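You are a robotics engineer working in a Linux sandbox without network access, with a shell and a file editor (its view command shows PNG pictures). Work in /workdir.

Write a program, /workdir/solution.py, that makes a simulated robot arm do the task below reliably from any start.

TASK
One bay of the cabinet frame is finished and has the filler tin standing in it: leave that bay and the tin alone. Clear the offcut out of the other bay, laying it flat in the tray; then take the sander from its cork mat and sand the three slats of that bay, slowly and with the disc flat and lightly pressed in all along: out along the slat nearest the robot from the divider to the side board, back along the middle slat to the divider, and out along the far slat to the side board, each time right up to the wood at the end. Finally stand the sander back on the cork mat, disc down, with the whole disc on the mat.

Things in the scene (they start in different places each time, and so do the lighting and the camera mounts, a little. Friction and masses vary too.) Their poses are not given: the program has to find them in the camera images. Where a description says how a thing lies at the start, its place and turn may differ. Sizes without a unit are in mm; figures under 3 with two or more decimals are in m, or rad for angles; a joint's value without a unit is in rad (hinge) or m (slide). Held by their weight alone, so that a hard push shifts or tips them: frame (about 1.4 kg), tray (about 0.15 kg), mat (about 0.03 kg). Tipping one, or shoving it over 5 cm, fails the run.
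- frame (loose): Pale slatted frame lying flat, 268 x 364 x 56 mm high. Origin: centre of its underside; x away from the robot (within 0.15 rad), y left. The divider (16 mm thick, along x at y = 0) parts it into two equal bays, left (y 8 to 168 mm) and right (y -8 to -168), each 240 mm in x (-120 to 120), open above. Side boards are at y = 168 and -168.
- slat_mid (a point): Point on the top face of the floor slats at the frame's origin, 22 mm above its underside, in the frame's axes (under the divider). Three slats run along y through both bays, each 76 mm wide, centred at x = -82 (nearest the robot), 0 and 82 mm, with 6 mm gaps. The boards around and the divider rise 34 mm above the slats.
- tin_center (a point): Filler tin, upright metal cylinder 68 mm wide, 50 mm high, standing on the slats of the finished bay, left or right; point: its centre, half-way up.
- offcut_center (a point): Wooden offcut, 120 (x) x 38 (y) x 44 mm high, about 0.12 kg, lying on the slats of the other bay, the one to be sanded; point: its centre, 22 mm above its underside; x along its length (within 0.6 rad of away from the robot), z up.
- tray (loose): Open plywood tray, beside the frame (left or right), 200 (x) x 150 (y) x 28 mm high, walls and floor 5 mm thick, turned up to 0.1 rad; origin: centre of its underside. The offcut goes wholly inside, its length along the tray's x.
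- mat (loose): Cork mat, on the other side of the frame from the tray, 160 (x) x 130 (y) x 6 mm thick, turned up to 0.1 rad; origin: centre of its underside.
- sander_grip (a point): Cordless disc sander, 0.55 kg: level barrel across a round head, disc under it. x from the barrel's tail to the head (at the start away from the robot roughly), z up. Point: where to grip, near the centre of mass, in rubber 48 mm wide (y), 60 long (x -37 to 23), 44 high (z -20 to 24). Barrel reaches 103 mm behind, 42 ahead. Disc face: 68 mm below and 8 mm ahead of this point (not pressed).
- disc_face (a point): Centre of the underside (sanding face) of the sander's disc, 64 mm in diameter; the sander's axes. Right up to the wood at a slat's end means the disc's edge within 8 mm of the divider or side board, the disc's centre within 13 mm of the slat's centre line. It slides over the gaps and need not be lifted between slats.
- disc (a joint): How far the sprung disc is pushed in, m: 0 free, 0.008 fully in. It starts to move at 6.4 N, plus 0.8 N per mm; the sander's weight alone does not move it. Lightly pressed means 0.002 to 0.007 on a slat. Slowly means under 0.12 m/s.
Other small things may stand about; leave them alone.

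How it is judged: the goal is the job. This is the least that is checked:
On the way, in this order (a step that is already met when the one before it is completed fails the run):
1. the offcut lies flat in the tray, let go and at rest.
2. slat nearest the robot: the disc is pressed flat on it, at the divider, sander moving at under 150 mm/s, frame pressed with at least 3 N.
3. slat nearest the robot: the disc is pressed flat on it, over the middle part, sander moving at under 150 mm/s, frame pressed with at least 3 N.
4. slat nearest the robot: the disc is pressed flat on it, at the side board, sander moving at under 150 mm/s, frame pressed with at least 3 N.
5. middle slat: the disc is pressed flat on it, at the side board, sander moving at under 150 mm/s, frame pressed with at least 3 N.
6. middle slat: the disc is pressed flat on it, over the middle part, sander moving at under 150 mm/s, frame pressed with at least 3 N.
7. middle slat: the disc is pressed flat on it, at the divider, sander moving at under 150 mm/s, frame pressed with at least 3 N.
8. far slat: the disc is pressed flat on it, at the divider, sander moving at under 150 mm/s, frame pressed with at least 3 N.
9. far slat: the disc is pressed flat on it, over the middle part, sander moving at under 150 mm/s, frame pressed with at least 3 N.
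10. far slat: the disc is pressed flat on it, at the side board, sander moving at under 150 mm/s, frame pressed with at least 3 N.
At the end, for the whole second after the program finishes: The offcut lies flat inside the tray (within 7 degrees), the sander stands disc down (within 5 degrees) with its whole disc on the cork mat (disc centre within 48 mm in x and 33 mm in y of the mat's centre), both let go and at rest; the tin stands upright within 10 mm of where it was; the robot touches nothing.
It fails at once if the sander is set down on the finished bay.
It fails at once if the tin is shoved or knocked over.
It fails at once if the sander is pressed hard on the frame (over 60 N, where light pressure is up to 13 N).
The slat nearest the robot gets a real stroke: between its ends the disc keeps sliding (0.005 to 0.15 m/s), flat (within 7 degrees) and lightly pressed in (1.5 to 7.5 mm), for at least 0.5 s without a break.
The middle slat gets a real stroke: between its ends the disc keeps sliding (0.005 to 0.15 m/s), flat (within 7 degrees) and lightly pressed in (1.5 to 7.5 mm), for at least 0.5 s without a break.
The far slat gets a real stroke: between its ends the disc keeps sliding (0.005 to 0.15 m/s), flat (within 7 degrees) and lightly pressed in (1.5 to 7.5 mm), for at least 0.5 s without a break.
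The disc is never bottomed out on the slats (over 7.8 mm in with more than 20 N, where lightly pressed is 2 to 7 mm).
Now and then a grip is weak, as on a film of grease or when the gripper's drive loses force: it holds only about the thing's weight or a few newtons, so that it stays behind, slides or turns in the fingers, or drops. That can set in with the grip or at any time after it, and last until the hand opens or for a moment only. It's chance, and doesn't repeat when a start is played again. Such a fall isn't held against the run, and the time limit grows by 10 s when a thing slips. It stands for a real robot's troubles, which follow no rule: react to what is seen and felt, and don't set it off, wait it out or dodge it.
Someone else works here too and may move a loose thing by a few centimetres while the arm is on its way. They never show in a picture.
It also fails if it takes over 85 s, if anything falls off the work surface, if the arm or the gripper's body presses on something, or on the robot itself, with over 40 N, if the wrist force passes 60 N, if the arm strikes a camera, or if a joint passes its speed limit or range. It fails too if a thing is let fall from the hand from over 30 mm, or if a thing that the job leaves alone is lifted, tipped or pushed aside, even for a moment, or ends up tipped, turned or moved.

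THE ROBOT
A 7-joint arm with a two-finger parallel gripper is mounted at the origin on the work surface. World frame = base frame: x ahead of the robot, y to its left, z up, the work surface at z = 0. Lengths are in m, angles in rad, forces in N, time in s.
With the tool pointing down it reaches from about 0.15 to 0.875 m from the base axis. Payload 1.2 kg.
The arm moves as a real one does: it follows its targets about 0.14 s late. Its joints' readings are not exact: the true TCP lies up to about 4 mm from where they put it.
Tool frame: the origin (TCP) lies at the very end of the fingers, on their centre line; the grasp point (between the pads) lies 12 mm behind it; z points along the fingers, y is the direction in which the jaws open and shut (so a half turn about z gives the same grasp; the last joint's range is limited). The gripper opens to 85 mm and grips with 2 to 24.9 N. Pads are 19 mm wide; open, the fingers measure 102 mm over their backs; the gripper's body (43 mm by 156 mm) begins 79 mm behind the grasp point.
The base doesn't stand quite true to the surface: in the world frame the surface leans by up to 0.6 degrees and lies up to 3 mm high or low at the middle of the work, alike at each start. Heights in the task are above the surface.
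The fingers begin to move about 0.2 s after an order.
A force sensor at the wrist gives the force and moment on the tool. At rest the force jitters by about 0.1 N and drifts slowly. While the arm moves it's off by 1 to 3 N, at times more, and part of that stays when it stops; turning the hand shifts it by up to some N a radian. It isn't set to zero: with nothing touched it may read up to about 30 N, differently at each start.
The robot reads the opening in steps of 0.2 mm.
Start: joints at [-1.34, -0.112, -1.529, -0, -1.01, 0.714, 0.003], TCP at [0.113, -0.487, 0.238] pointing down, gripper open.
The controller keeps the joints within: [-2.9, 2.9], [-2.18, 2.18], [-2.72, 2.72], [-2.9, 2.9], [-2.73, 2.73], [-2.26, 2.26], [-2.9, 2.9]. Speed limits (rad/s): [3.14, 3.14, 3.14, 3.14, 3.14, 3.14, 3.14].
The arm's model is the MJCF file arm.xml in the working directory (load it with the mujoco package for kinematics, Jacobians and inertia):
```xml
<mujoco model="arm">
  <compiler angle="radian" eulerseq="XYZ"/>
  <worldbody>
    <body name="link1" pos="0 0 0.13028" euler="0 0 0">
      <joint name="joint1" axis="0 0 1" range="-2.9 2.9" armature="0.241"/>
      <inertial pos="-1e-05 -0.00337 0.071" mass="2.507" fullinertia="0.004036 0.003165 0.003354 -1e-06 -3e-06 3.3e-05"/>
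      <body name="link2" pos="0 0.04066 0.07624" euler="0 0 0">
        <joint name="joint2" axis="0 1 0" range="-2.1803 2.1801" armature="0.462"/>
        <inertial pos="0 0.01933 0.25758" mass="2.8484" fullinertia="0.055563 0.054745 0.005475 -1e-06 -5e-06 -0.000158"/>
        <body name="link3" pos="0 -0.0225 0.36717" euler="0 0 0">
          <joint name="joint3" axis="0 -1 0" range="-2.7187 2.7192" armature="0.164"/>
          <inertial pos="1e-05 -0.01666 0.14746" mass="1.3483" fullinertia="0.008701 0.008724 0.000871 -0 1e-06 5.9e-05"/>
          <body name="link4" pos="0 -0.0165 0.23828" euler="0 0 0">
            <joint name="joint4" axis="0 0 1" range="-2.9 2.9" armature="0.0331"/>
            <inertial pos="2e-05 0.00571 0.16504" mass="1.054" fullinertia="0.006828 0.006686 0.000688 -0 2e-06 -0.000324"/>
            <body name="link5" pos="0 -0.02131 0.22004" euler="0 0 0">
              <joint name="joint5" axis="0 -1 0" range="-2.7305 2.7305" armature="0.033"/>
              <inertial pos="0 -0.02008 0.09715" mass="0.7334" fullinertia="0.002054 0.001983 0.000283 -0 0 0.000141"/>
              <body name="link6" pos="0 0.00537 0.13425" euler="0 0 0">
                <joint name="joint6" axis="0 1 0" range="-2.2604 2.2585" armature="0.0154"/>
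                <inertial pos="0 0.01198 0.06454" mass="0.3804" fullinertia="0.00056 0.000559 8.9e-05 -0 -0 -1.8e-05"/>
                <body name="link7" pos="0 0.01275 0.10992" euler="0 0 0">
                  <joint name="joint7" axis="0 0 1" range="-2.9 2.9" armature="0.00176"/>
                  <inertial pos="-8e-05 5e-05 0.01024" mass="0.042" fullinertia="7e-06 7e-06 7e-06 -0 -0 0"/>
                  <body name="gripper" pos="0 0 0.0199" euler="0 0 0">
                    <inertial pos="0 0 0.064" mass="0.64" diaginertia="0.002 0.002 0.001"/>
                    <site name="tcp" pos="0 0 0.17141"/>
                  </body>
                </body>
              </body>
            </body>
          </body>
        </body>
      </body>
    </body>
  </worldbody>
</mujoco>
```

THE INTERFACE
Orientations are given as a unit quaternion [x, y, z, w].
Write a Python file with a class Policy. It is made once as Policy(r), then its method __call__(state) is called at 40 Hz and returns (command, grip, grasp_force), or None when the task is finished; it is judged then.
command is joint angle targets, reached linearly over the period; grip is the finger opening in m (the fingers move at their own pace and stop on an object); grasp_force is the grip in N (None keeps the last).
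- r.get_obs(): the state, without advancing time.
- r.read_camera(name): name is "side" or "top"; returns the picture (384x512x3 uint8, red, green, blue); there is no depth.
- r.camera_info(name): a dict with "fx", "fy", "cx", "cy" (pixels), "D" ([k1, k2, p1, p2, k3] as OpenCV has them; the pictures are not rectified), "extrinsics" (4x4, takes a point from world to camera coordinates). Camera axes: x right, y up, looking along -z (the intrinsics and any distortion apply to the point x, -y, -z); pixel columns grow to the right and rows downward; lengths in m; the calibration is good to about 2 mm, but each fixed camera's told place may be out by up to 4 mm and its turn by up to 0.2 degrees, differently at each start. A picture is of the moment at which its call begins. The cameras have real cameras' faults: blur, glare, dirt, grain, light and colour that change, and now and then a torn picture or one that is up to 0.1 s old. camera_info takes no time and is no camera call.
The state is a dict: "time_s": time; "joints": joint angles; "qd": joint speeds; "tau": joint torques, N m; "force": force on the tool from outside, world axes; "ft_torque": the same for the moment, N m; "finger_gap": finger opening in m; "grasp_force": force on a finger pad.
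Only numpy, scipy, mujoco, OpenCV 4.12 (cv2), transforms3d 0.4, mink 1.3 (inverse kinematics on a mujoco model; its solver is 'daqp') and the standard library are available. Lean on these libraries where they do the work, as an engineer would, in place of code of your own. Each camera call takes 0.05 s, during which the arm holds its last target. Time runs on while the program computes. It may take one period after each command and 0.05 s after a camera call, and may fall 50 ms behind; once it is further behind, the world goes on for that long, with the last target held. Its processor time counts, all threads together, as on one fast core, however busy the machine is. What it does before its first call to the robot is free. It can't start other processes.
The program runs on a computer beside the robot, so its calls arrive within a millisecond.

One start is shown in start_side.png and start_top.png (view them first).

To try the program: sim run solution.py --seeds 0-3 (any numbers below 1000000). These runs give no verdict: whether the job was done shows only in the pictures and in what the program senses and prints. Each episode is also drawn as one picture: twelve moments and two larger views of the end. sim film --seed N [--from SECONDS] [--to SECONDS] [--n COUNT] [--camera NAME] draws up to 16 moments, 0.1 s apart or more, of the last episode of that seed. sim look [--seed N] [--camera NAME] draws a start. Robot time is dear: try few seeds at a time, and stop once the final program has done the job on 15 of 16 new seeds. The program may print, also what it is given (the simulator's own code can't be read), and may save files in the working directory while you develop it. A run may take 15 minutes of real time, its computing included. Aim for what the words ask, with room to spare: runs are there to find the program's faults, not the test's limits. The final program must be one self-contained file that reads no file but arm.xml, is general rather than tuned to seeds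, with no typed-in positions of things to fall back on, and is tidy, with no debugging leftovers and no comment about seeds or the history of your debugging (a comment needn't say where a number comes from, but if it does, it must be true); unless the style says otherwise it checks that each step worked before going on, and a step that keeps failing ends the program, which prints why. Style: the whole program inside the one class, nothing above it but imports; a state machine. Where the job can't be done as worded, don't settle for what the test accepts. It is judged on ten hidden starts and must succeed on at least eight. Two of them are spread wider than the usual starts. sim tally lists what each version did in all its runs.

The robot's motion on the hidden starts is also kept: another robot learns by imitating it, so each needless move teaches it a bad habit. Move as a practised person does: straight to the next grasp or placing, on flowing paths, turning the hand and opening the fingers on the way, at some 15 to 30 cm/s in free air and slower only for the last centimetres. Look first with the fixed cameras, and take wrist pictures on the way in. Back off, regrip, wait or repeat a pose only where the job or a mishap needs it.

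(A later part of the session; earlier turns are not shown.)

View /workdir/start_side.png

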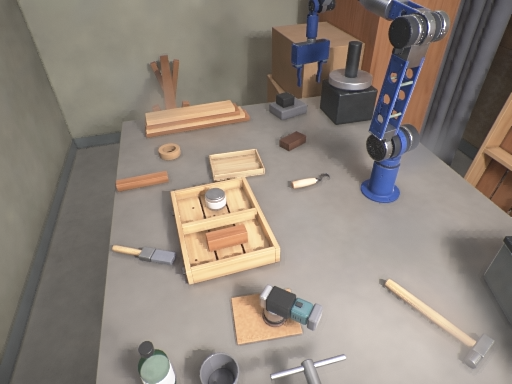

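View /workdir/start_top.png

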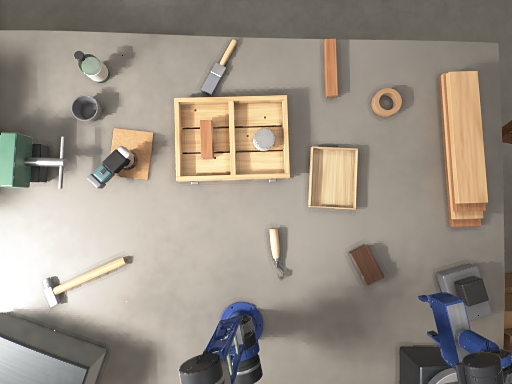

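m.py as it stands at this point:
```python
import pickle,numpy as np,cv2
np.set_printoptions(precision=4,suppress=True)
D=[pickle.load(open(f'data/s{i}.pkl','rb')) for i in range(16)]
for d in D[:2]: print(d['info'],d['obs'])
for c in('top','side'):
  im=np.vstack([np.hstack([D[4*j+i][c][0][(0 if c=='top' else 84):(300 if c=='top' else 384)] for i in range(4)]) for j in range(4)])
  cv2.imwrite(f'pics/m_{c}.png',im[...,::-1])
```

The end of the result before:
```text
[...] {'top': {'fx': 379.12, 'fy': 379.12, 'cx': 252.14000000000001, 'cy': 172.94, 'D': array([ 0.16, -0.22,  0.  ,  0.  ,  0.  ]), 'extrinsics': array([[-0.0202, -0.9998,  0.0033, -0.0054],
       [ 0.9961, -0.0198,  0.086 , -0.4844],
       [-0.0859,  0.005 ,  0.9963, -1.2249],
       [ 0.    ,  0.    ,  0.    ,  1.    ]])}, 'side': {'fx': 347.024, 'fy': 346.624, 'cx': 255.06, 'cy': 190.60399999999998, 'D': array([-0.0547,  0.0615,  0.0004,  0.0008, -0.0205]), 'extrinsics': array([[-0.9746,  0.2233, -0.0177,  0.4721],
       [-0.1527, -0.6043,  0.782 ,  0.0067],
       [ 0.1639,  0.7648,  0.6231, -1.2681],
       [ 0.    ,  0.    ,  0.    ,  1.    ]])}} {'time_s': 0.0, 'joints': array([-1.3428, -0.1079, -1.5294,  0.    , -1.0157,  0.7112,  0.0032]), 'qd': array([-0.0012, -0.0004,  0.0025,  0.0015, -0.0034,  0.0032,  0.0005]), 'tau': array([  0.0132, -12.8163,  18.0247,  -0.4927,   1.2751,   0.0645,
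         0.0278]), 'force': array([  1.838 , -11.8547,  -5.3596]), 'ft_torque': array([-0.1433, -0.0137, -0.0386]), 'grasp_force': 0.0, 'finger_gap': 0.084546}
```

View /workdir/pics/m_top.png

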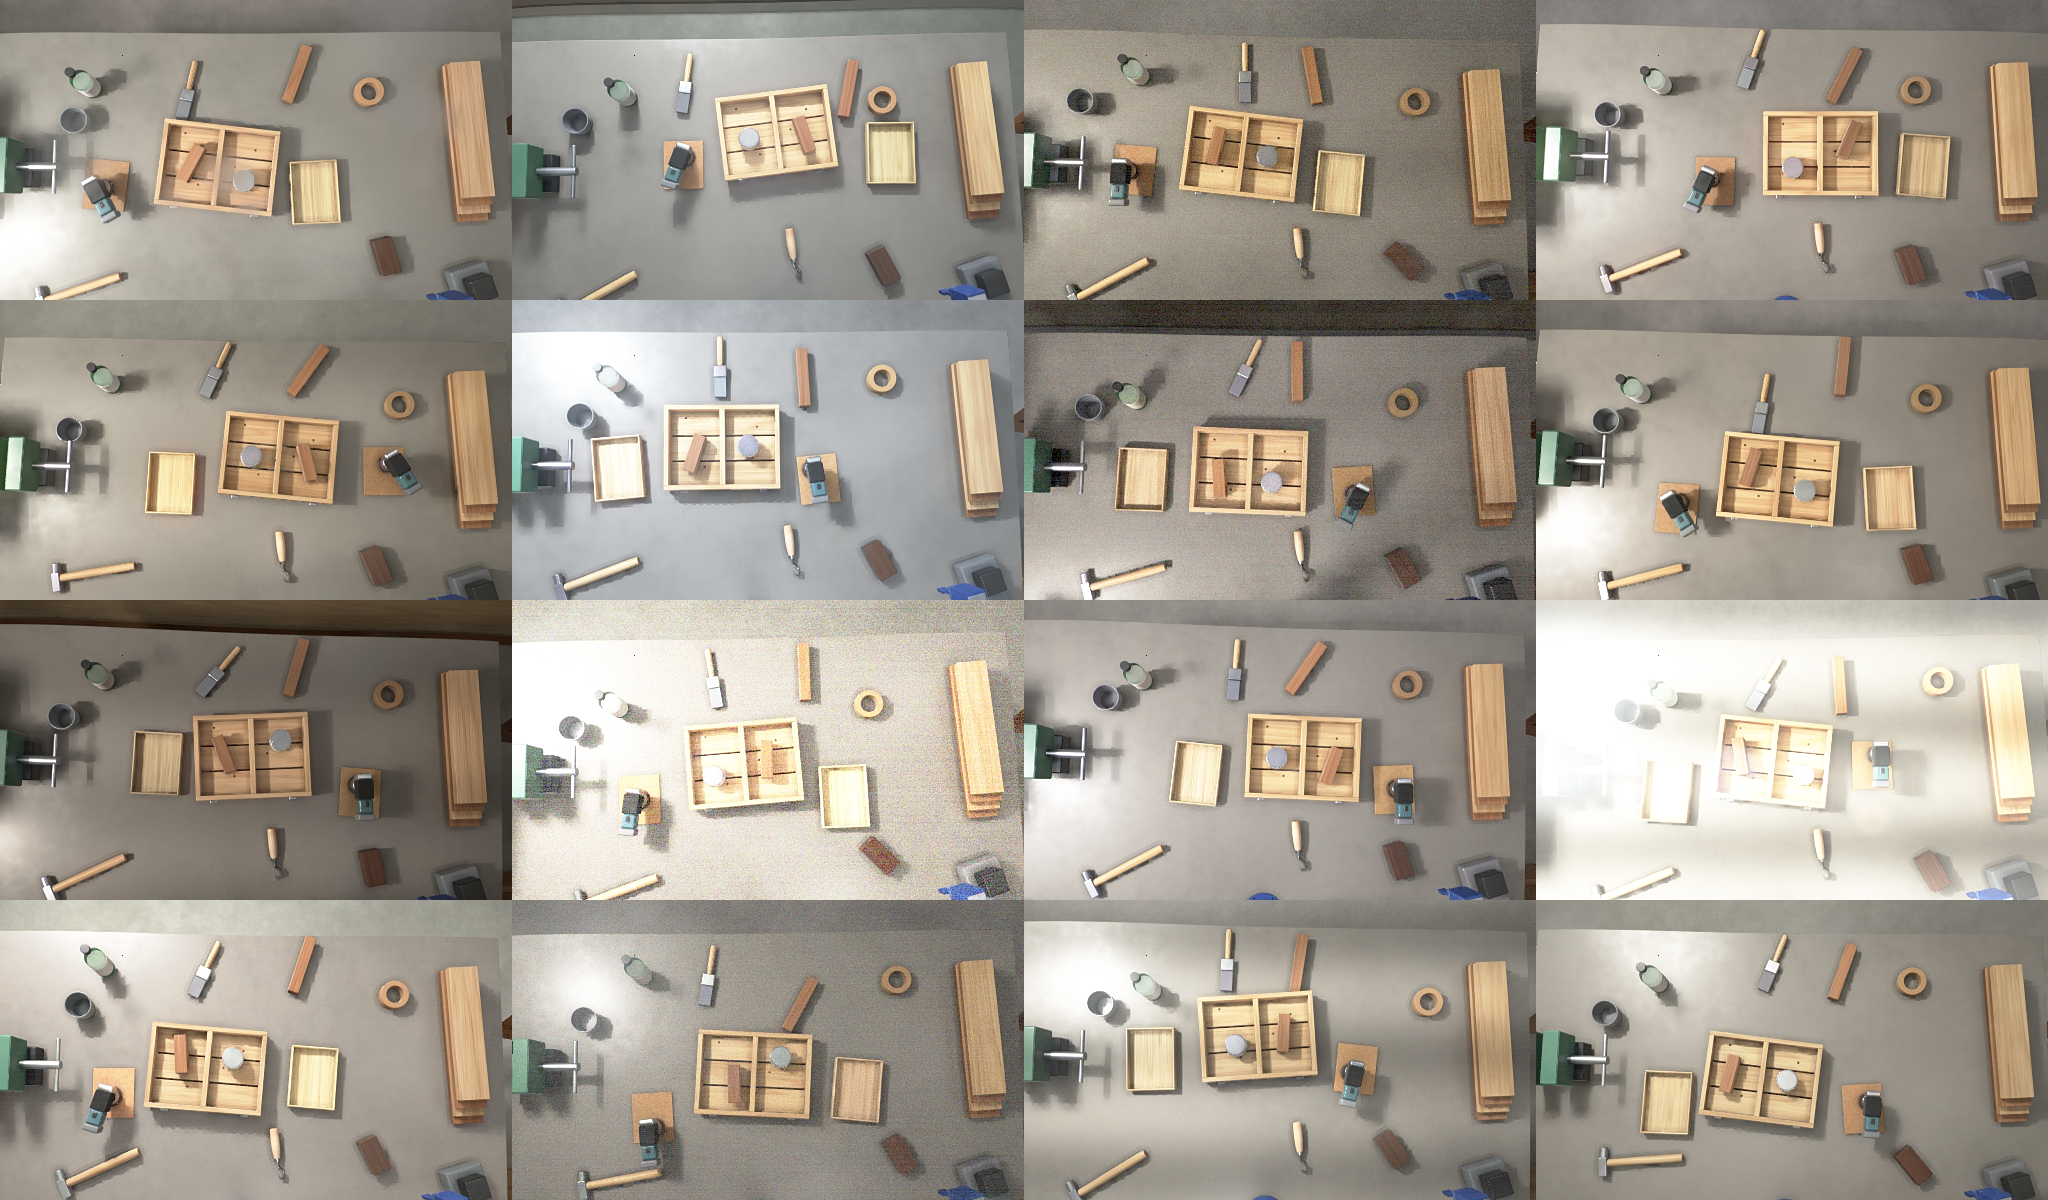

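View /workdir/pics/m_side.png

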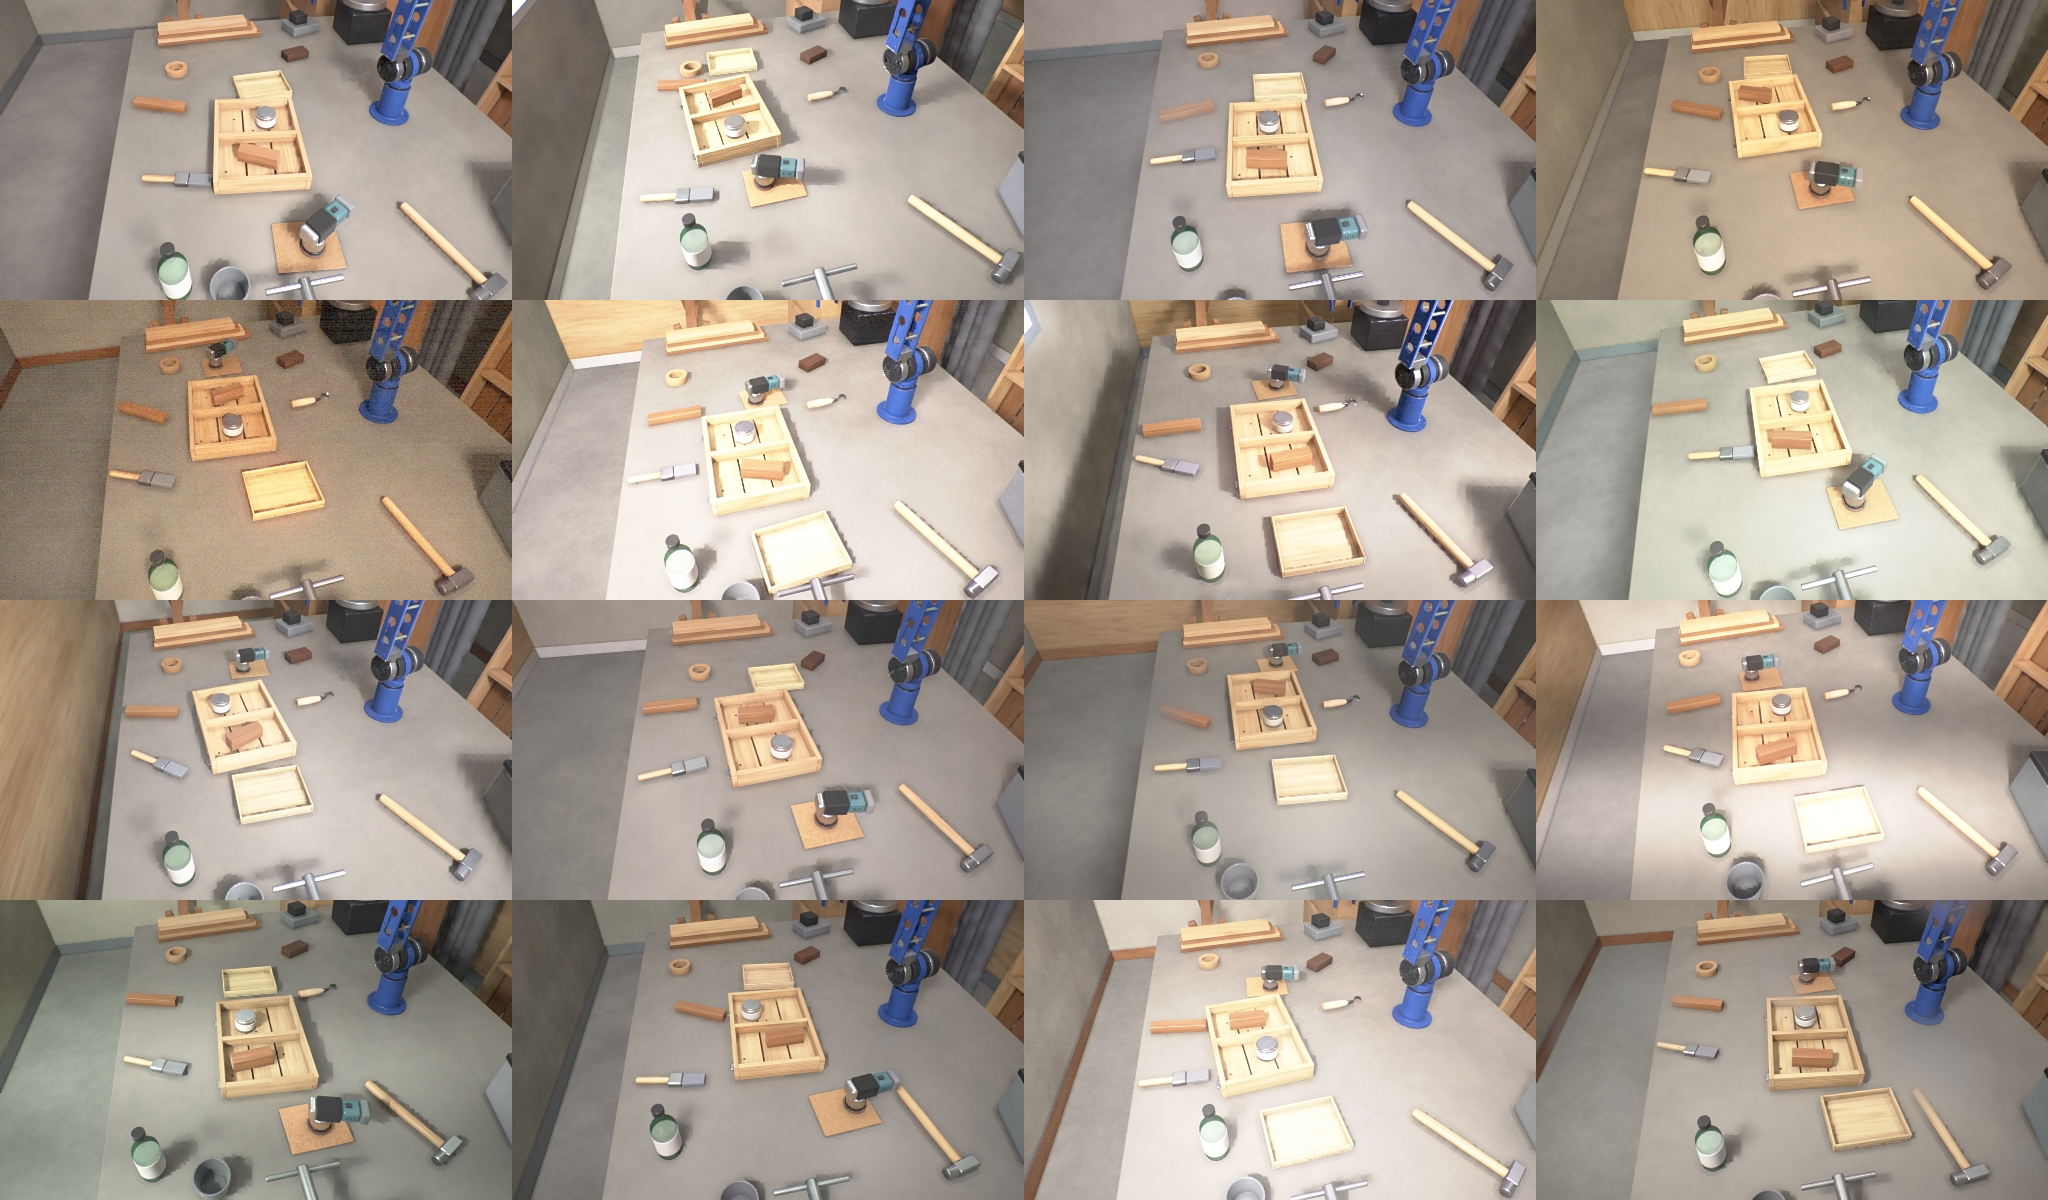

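```bash
cd /workdir; cat > u.py <<'E'
import pickle,numpy as np,cv2
np.set_printoptions(precision=4,suppress=True,linewidth=160)
def load(i): return pickle.load(open(f'data/s{i}.pkl','rb'))
def proj(info,P):
    P=np.asarray(P,float);E=info['extrinsics'];c=P@E[:3,:3].T+E[:3,3]
    x=c[...,0]/-c[...,2];y=c[...,1]/c[...,2];k1,k2,p1,p2,k3=info['D'];r=x*x+y*y
    f=1+r*(k1+r*(k2+r*k3))
    return np.stack([info['fx']*(x*f+2*p1*x*y+p2*(r+2*x*x))+info['cx'],info['fy']*(y*f+p1*(r+2*y*y)+2*p2*x*y)+info['cy']],-1)
E
cat > m.py <<'E'
from u import *
T={0:(100,195),1:(168,165),7:(140,208),10:(378,198),12:(102,205),15:(335,210)}
S={0:(322,312),1:(262,254),7:(328,268),10:(258,142),12:(335,298),2:(308,320)}
rows=[]
for c,L in(('top',T),('side',S)):
  r=[]
  for s,(u,v) in L.items():
    im=np.mean(load(s)[c],0).astype(np.uint8)
    r.append(cv2.resize(im[v-40:v+40,u-45:u+45],None,fx=6,fy=6,interpolation=cv2.INTER_CUBIC))
  rows+= [np.hstack(r[:3]),np.hstack(r[3:])]
cv2.imwrite('pics/z.png',np.vstack(rows)[...,::-1])
d=load(12);a=np.mean(d['top'],0).astype(np.uint8)[105:230,130:350];b=np.mean(d['side'],0).astype(np.uint8)[140:295,160:380]
cv2.imwrite('pics/z2.png',cv2.resize(np.vstack([a,b]),None,fx=5,fy=5,interpolation=cv2.INTER_CUBIC)[...,::-1])
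for i in range(16):
  d=load(i);print(i,[[round(x.mean(),1) for x in d[c]] for c in('top','side')],[round(np.std(d[c][0].astype(float)-d[c][1]),1) for c in('top','side')],[np.linalg.inv(d['info'][c]['extrinsics'])[:3,3] for c in('top','side')])
E
python m.py
```

View /workdir/pics/z.png

View /workdir/pics/z2.png

```text
0 [[np.float64(140.1), np.float64(140.1), np.float64(140.1)], [np.float64(142.8), np.float64(140.7), np.float64(142.8)]] [np.float64(0.6), np.float64(1.1)] [array([ 0.3922, -0.0187,  1.2394]), array([0.6694, 0.8538, 0.7791])]
1 [[np.float64(140.3), np.float64(140.3), np.float64(140.3)], [np.float64(157.2), np.float64(160.7), np.float64(159.7)]] [np.float64(0.8), np.float64(5.7)] [array([ 0.3772, -0.0088,  1.262 ]), array([0.669 , 0.8684, 0.7932])]
2 [[np.float64(121.6), np.float64(121.4), np.float64(121.9)], [np.float64(142.3), np.float64(144.3), np.float64(142.4)]] [np.float64(9.7), np.float64(1.2)] [array([0.3869, 0.0091, 1.265 ]), array([0.6647, 0.8712, 0.8146])]
3 [[np.float64(136.9), np.float64(136.9), np.float64(136.9)], [np.float64(132.4), np.float64(132.2), np.float64(133.0)]] [np.float64(2.7), np.float64(1.9)] [array([ 0.4001, -0.0078,  1.2664]), array([0.649 , 0.8758, 0.7788])]
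4 [[np.float64(131.3), np.float64(130.5), np.float64(131.7)], [np.float64(123.8), np.float64(124.6), np.float64(120.5)]] [np.float64(6.4), np.float64(8.9)] [array([ 0.3779, -0.0216,  1.2663]), array([0.6847, 0.8421, 0.8078])]
5 [[np.float64(169.3), np.float64(169.3), np.float64(169.3)], [np.float64(189.4), np.float64(189.1), np.float64(189.3)]] [np.float64(0.6), np.float64(2.9)] [array([0.3861, 0.0036, 1.2533]), array([0.6531, 0.8654, 0.7976])]
6 [[np.float64(123.3), np.float64(123.6), np.float64(123.2)], [np.float64(148.3), np.float64(156.8), np.float64(150.5)]] [np.float64(11.3), np.float64(14.0)] [array([ 0.4142, -0.0228,  1.2543]), array([0.6704, 0.8526, 0.7908])]
7 [[np.float64(136.6), np.float64(136.5), np.float64(136.5)], [np.float64(170.9), np.float64(172.5), np.float64(172.0)]] [np.float64(1.1), np.float64(5.2)] [array([ 0.3745, -0.0173,  1.2455]), array([0.6515, 0.8486, 0.7984])]
8 [[np.float64(92.3), np.float64(92.0), np.float64(91.8)], [np.float64(145.1), np.float64(148.8), np.float64(148.8)]] [np.float64(7.2), np.float64(1.8)] [array([0.4082, 0.0012, 1.2561]), array([0.6846, 0.8568, 0.8163])]
9 [[np.float64(200.8), np.float64(200.7), np.float64(201.1)], [np.float64(143.2), np.float64(140.4), np.float64(145.6)]] [np.float64(14.9), np.float64(2.3)] [array([ 0.3853, -0.0099,  1.2657]), array([0.683 , 0.8698, 0.8024])]
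10 [[np.float64(144.7), np.float64(144.8), np.float64(144.8)], [np.float64(131.8), np.float64(137.4), np.float64(133.5)]] [np.float64(2.7), np.float64(14.9)] [array([ 0.4128, -0.0166,  1.2718]), array([0.6867, 0.8711, 0.8167])]
11 [[np.float64(218.1), np.float64(221.8), np.float64(219.2)], [np.float64(162.5), np.float64(179.4), np.float64(167.6)]] [np.float64(23.9), np.float64(41.3)] [array([ 0.3842, -0.0162,  1.2717]), array([0.6755, 0.8521, 0.8195])]
12 [[np.float64(155.6), np.float64(155.6), np.float64(155.6)], [np.float64(130.2), np.float64(131.4), np.float64(125.5)]] [np.float64(3.0), np.float64(17.8)] [array([ 0.3968, -0.0018,  1.2549]), array([0.6532, 0.8716, 0.8099])]
13 [[np.float64(132.8), np.float64(132.8), np.float64(132.9)], [np.float64(120.8), np.float64(120.7), np.float64(118.6)]] [np.float64(9.7), np.float64(1.1)] [array([ 0.4105, -0.0117,  1.2669]), array([0.656 , 0.8605, 0.8077])]
14 [[np.float64(147.7), np.float64(146.9), np.float64(150.0)], [np.float64(180.4), np.float64(179.2), np.float64(179.9)]] [np.float64(19.7), np.float64(3.6)] [array([ 0.4076, -0.0104,  1.2584]), array([0.661 , 0.8507, 0.7969])]
15 [[np.float64(136.7), np.float64(136.6), np.float64(136.6)], [np.float64(130.9), np.float64(131.2), np.float64(131.6)]] [np.float64(2.0), np.float64(4.1)] [array([ 0.3825, -0.0039,  1.2657]), array([0.6644, 0.8645, 0.8088])]
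```

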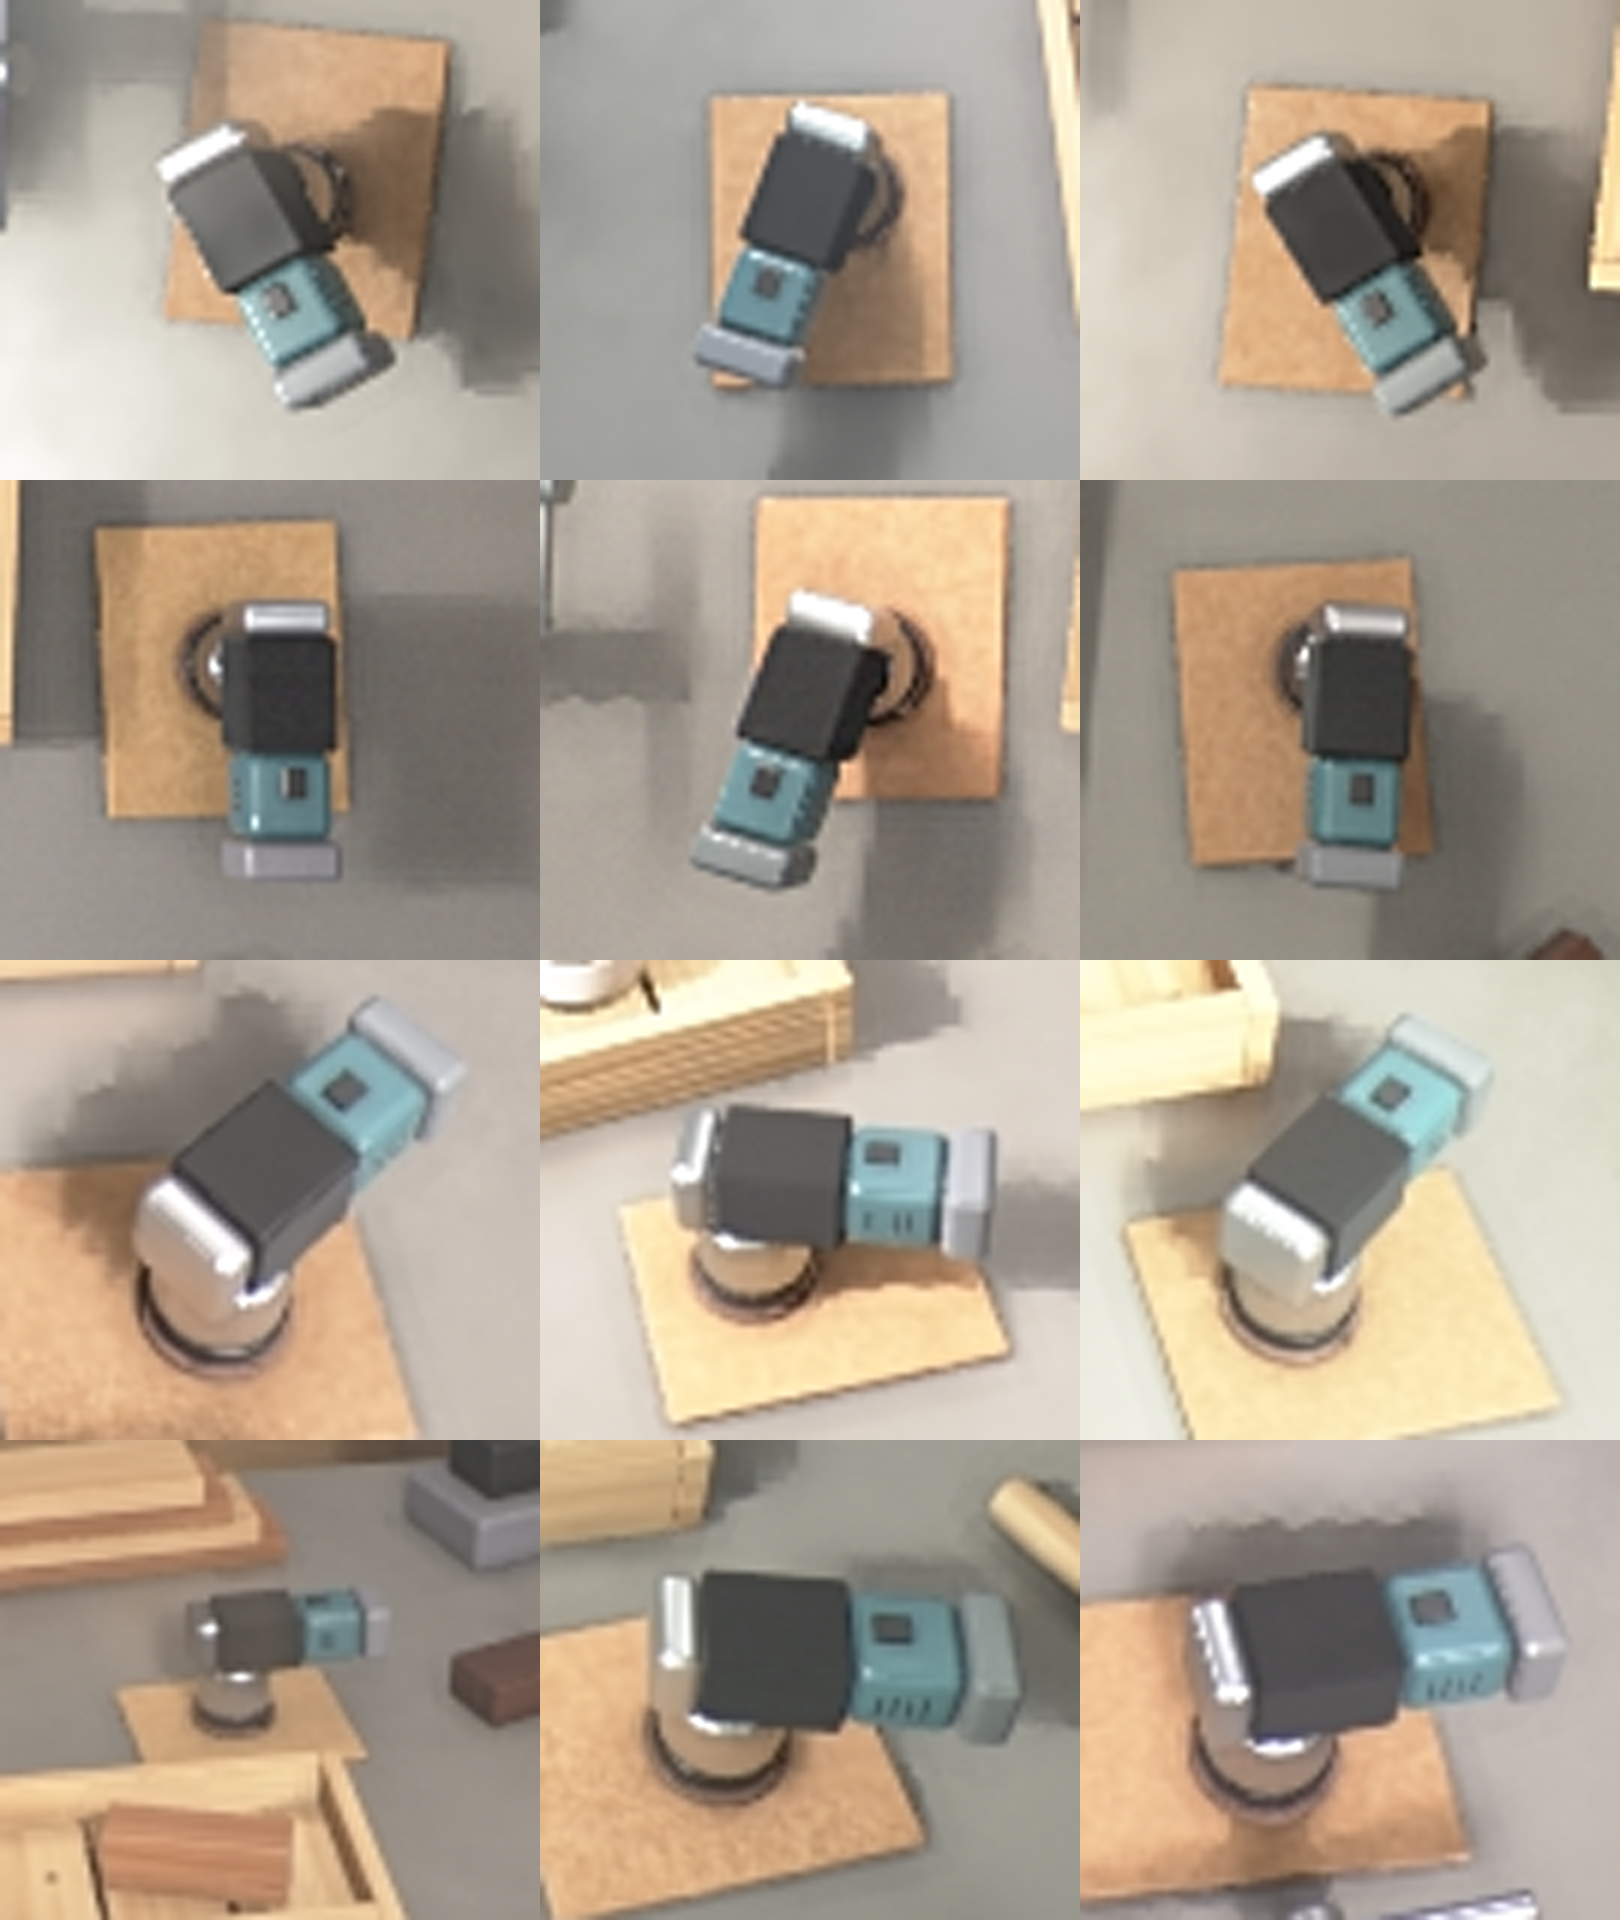

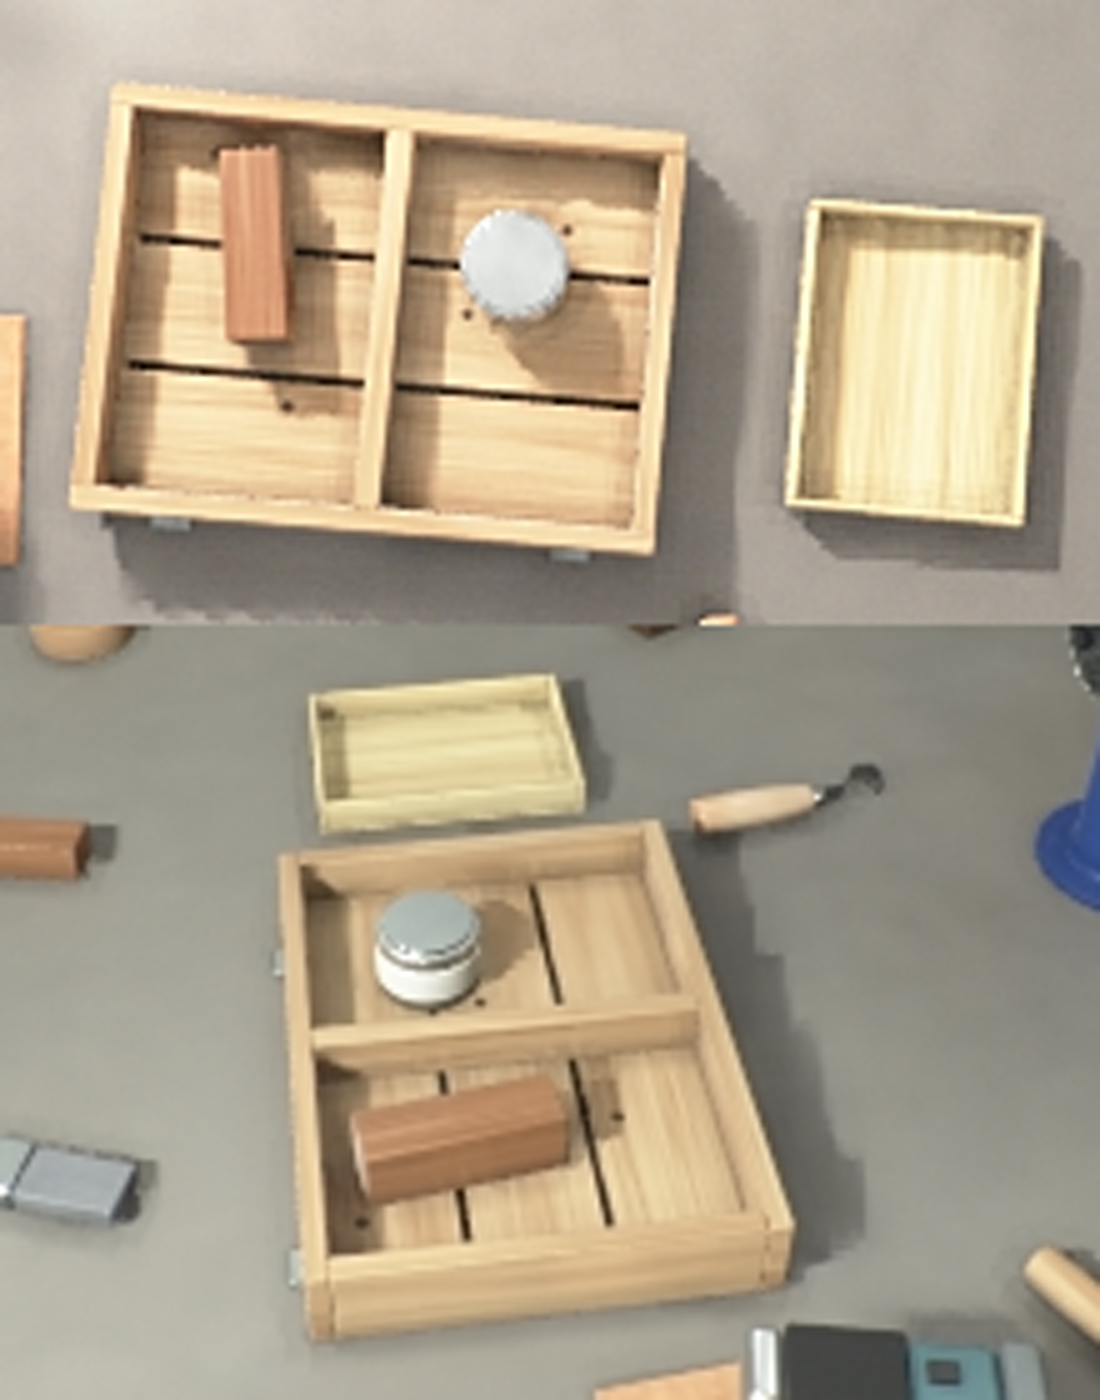

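```bash
cd /workdir; cat > m.py <<'E'
from u import *
rows=[]
for s,c in((11,'top'),(9,'top'),(6,'top'),(0,'top'),(4,'side'),(5,'side'),(14,'side')):
  im=load(s)[c][0].astype(np.float32)
  im=im[90:250,90:400] if c=='top' else im[120:280,100:410]
  L=np.log(cv2.GaussianBlur(im,(0,0),.7)+20)
  f=[(L[...,0]-L[...,2])*300+60,(L[...,0]-L[...,1])*600+60,(L[...,0]-L[...,1]-.5*(L[...,1]-L[...,2]))*900+100]
  rows.append(np.hstack([im]+[np.dstack([x]*3) for x in f]))
cv2.imwrite('pics/z.png',cv2.resize(np.clip(np.vstack(rows),0,255).astype(np.uint8),None,fx=1.6,fy=1.6)[...,::-1])
cv2.imwrite('pics/z2.png',np.vstack([np.hstack(load(s)[c]) for s,c in((11,'top'),(11,'side'),(14,'top'))])[...,::-1])
E
python m.py
```

View /workdir/pics/z.png

View /workdir/pics/z2.png

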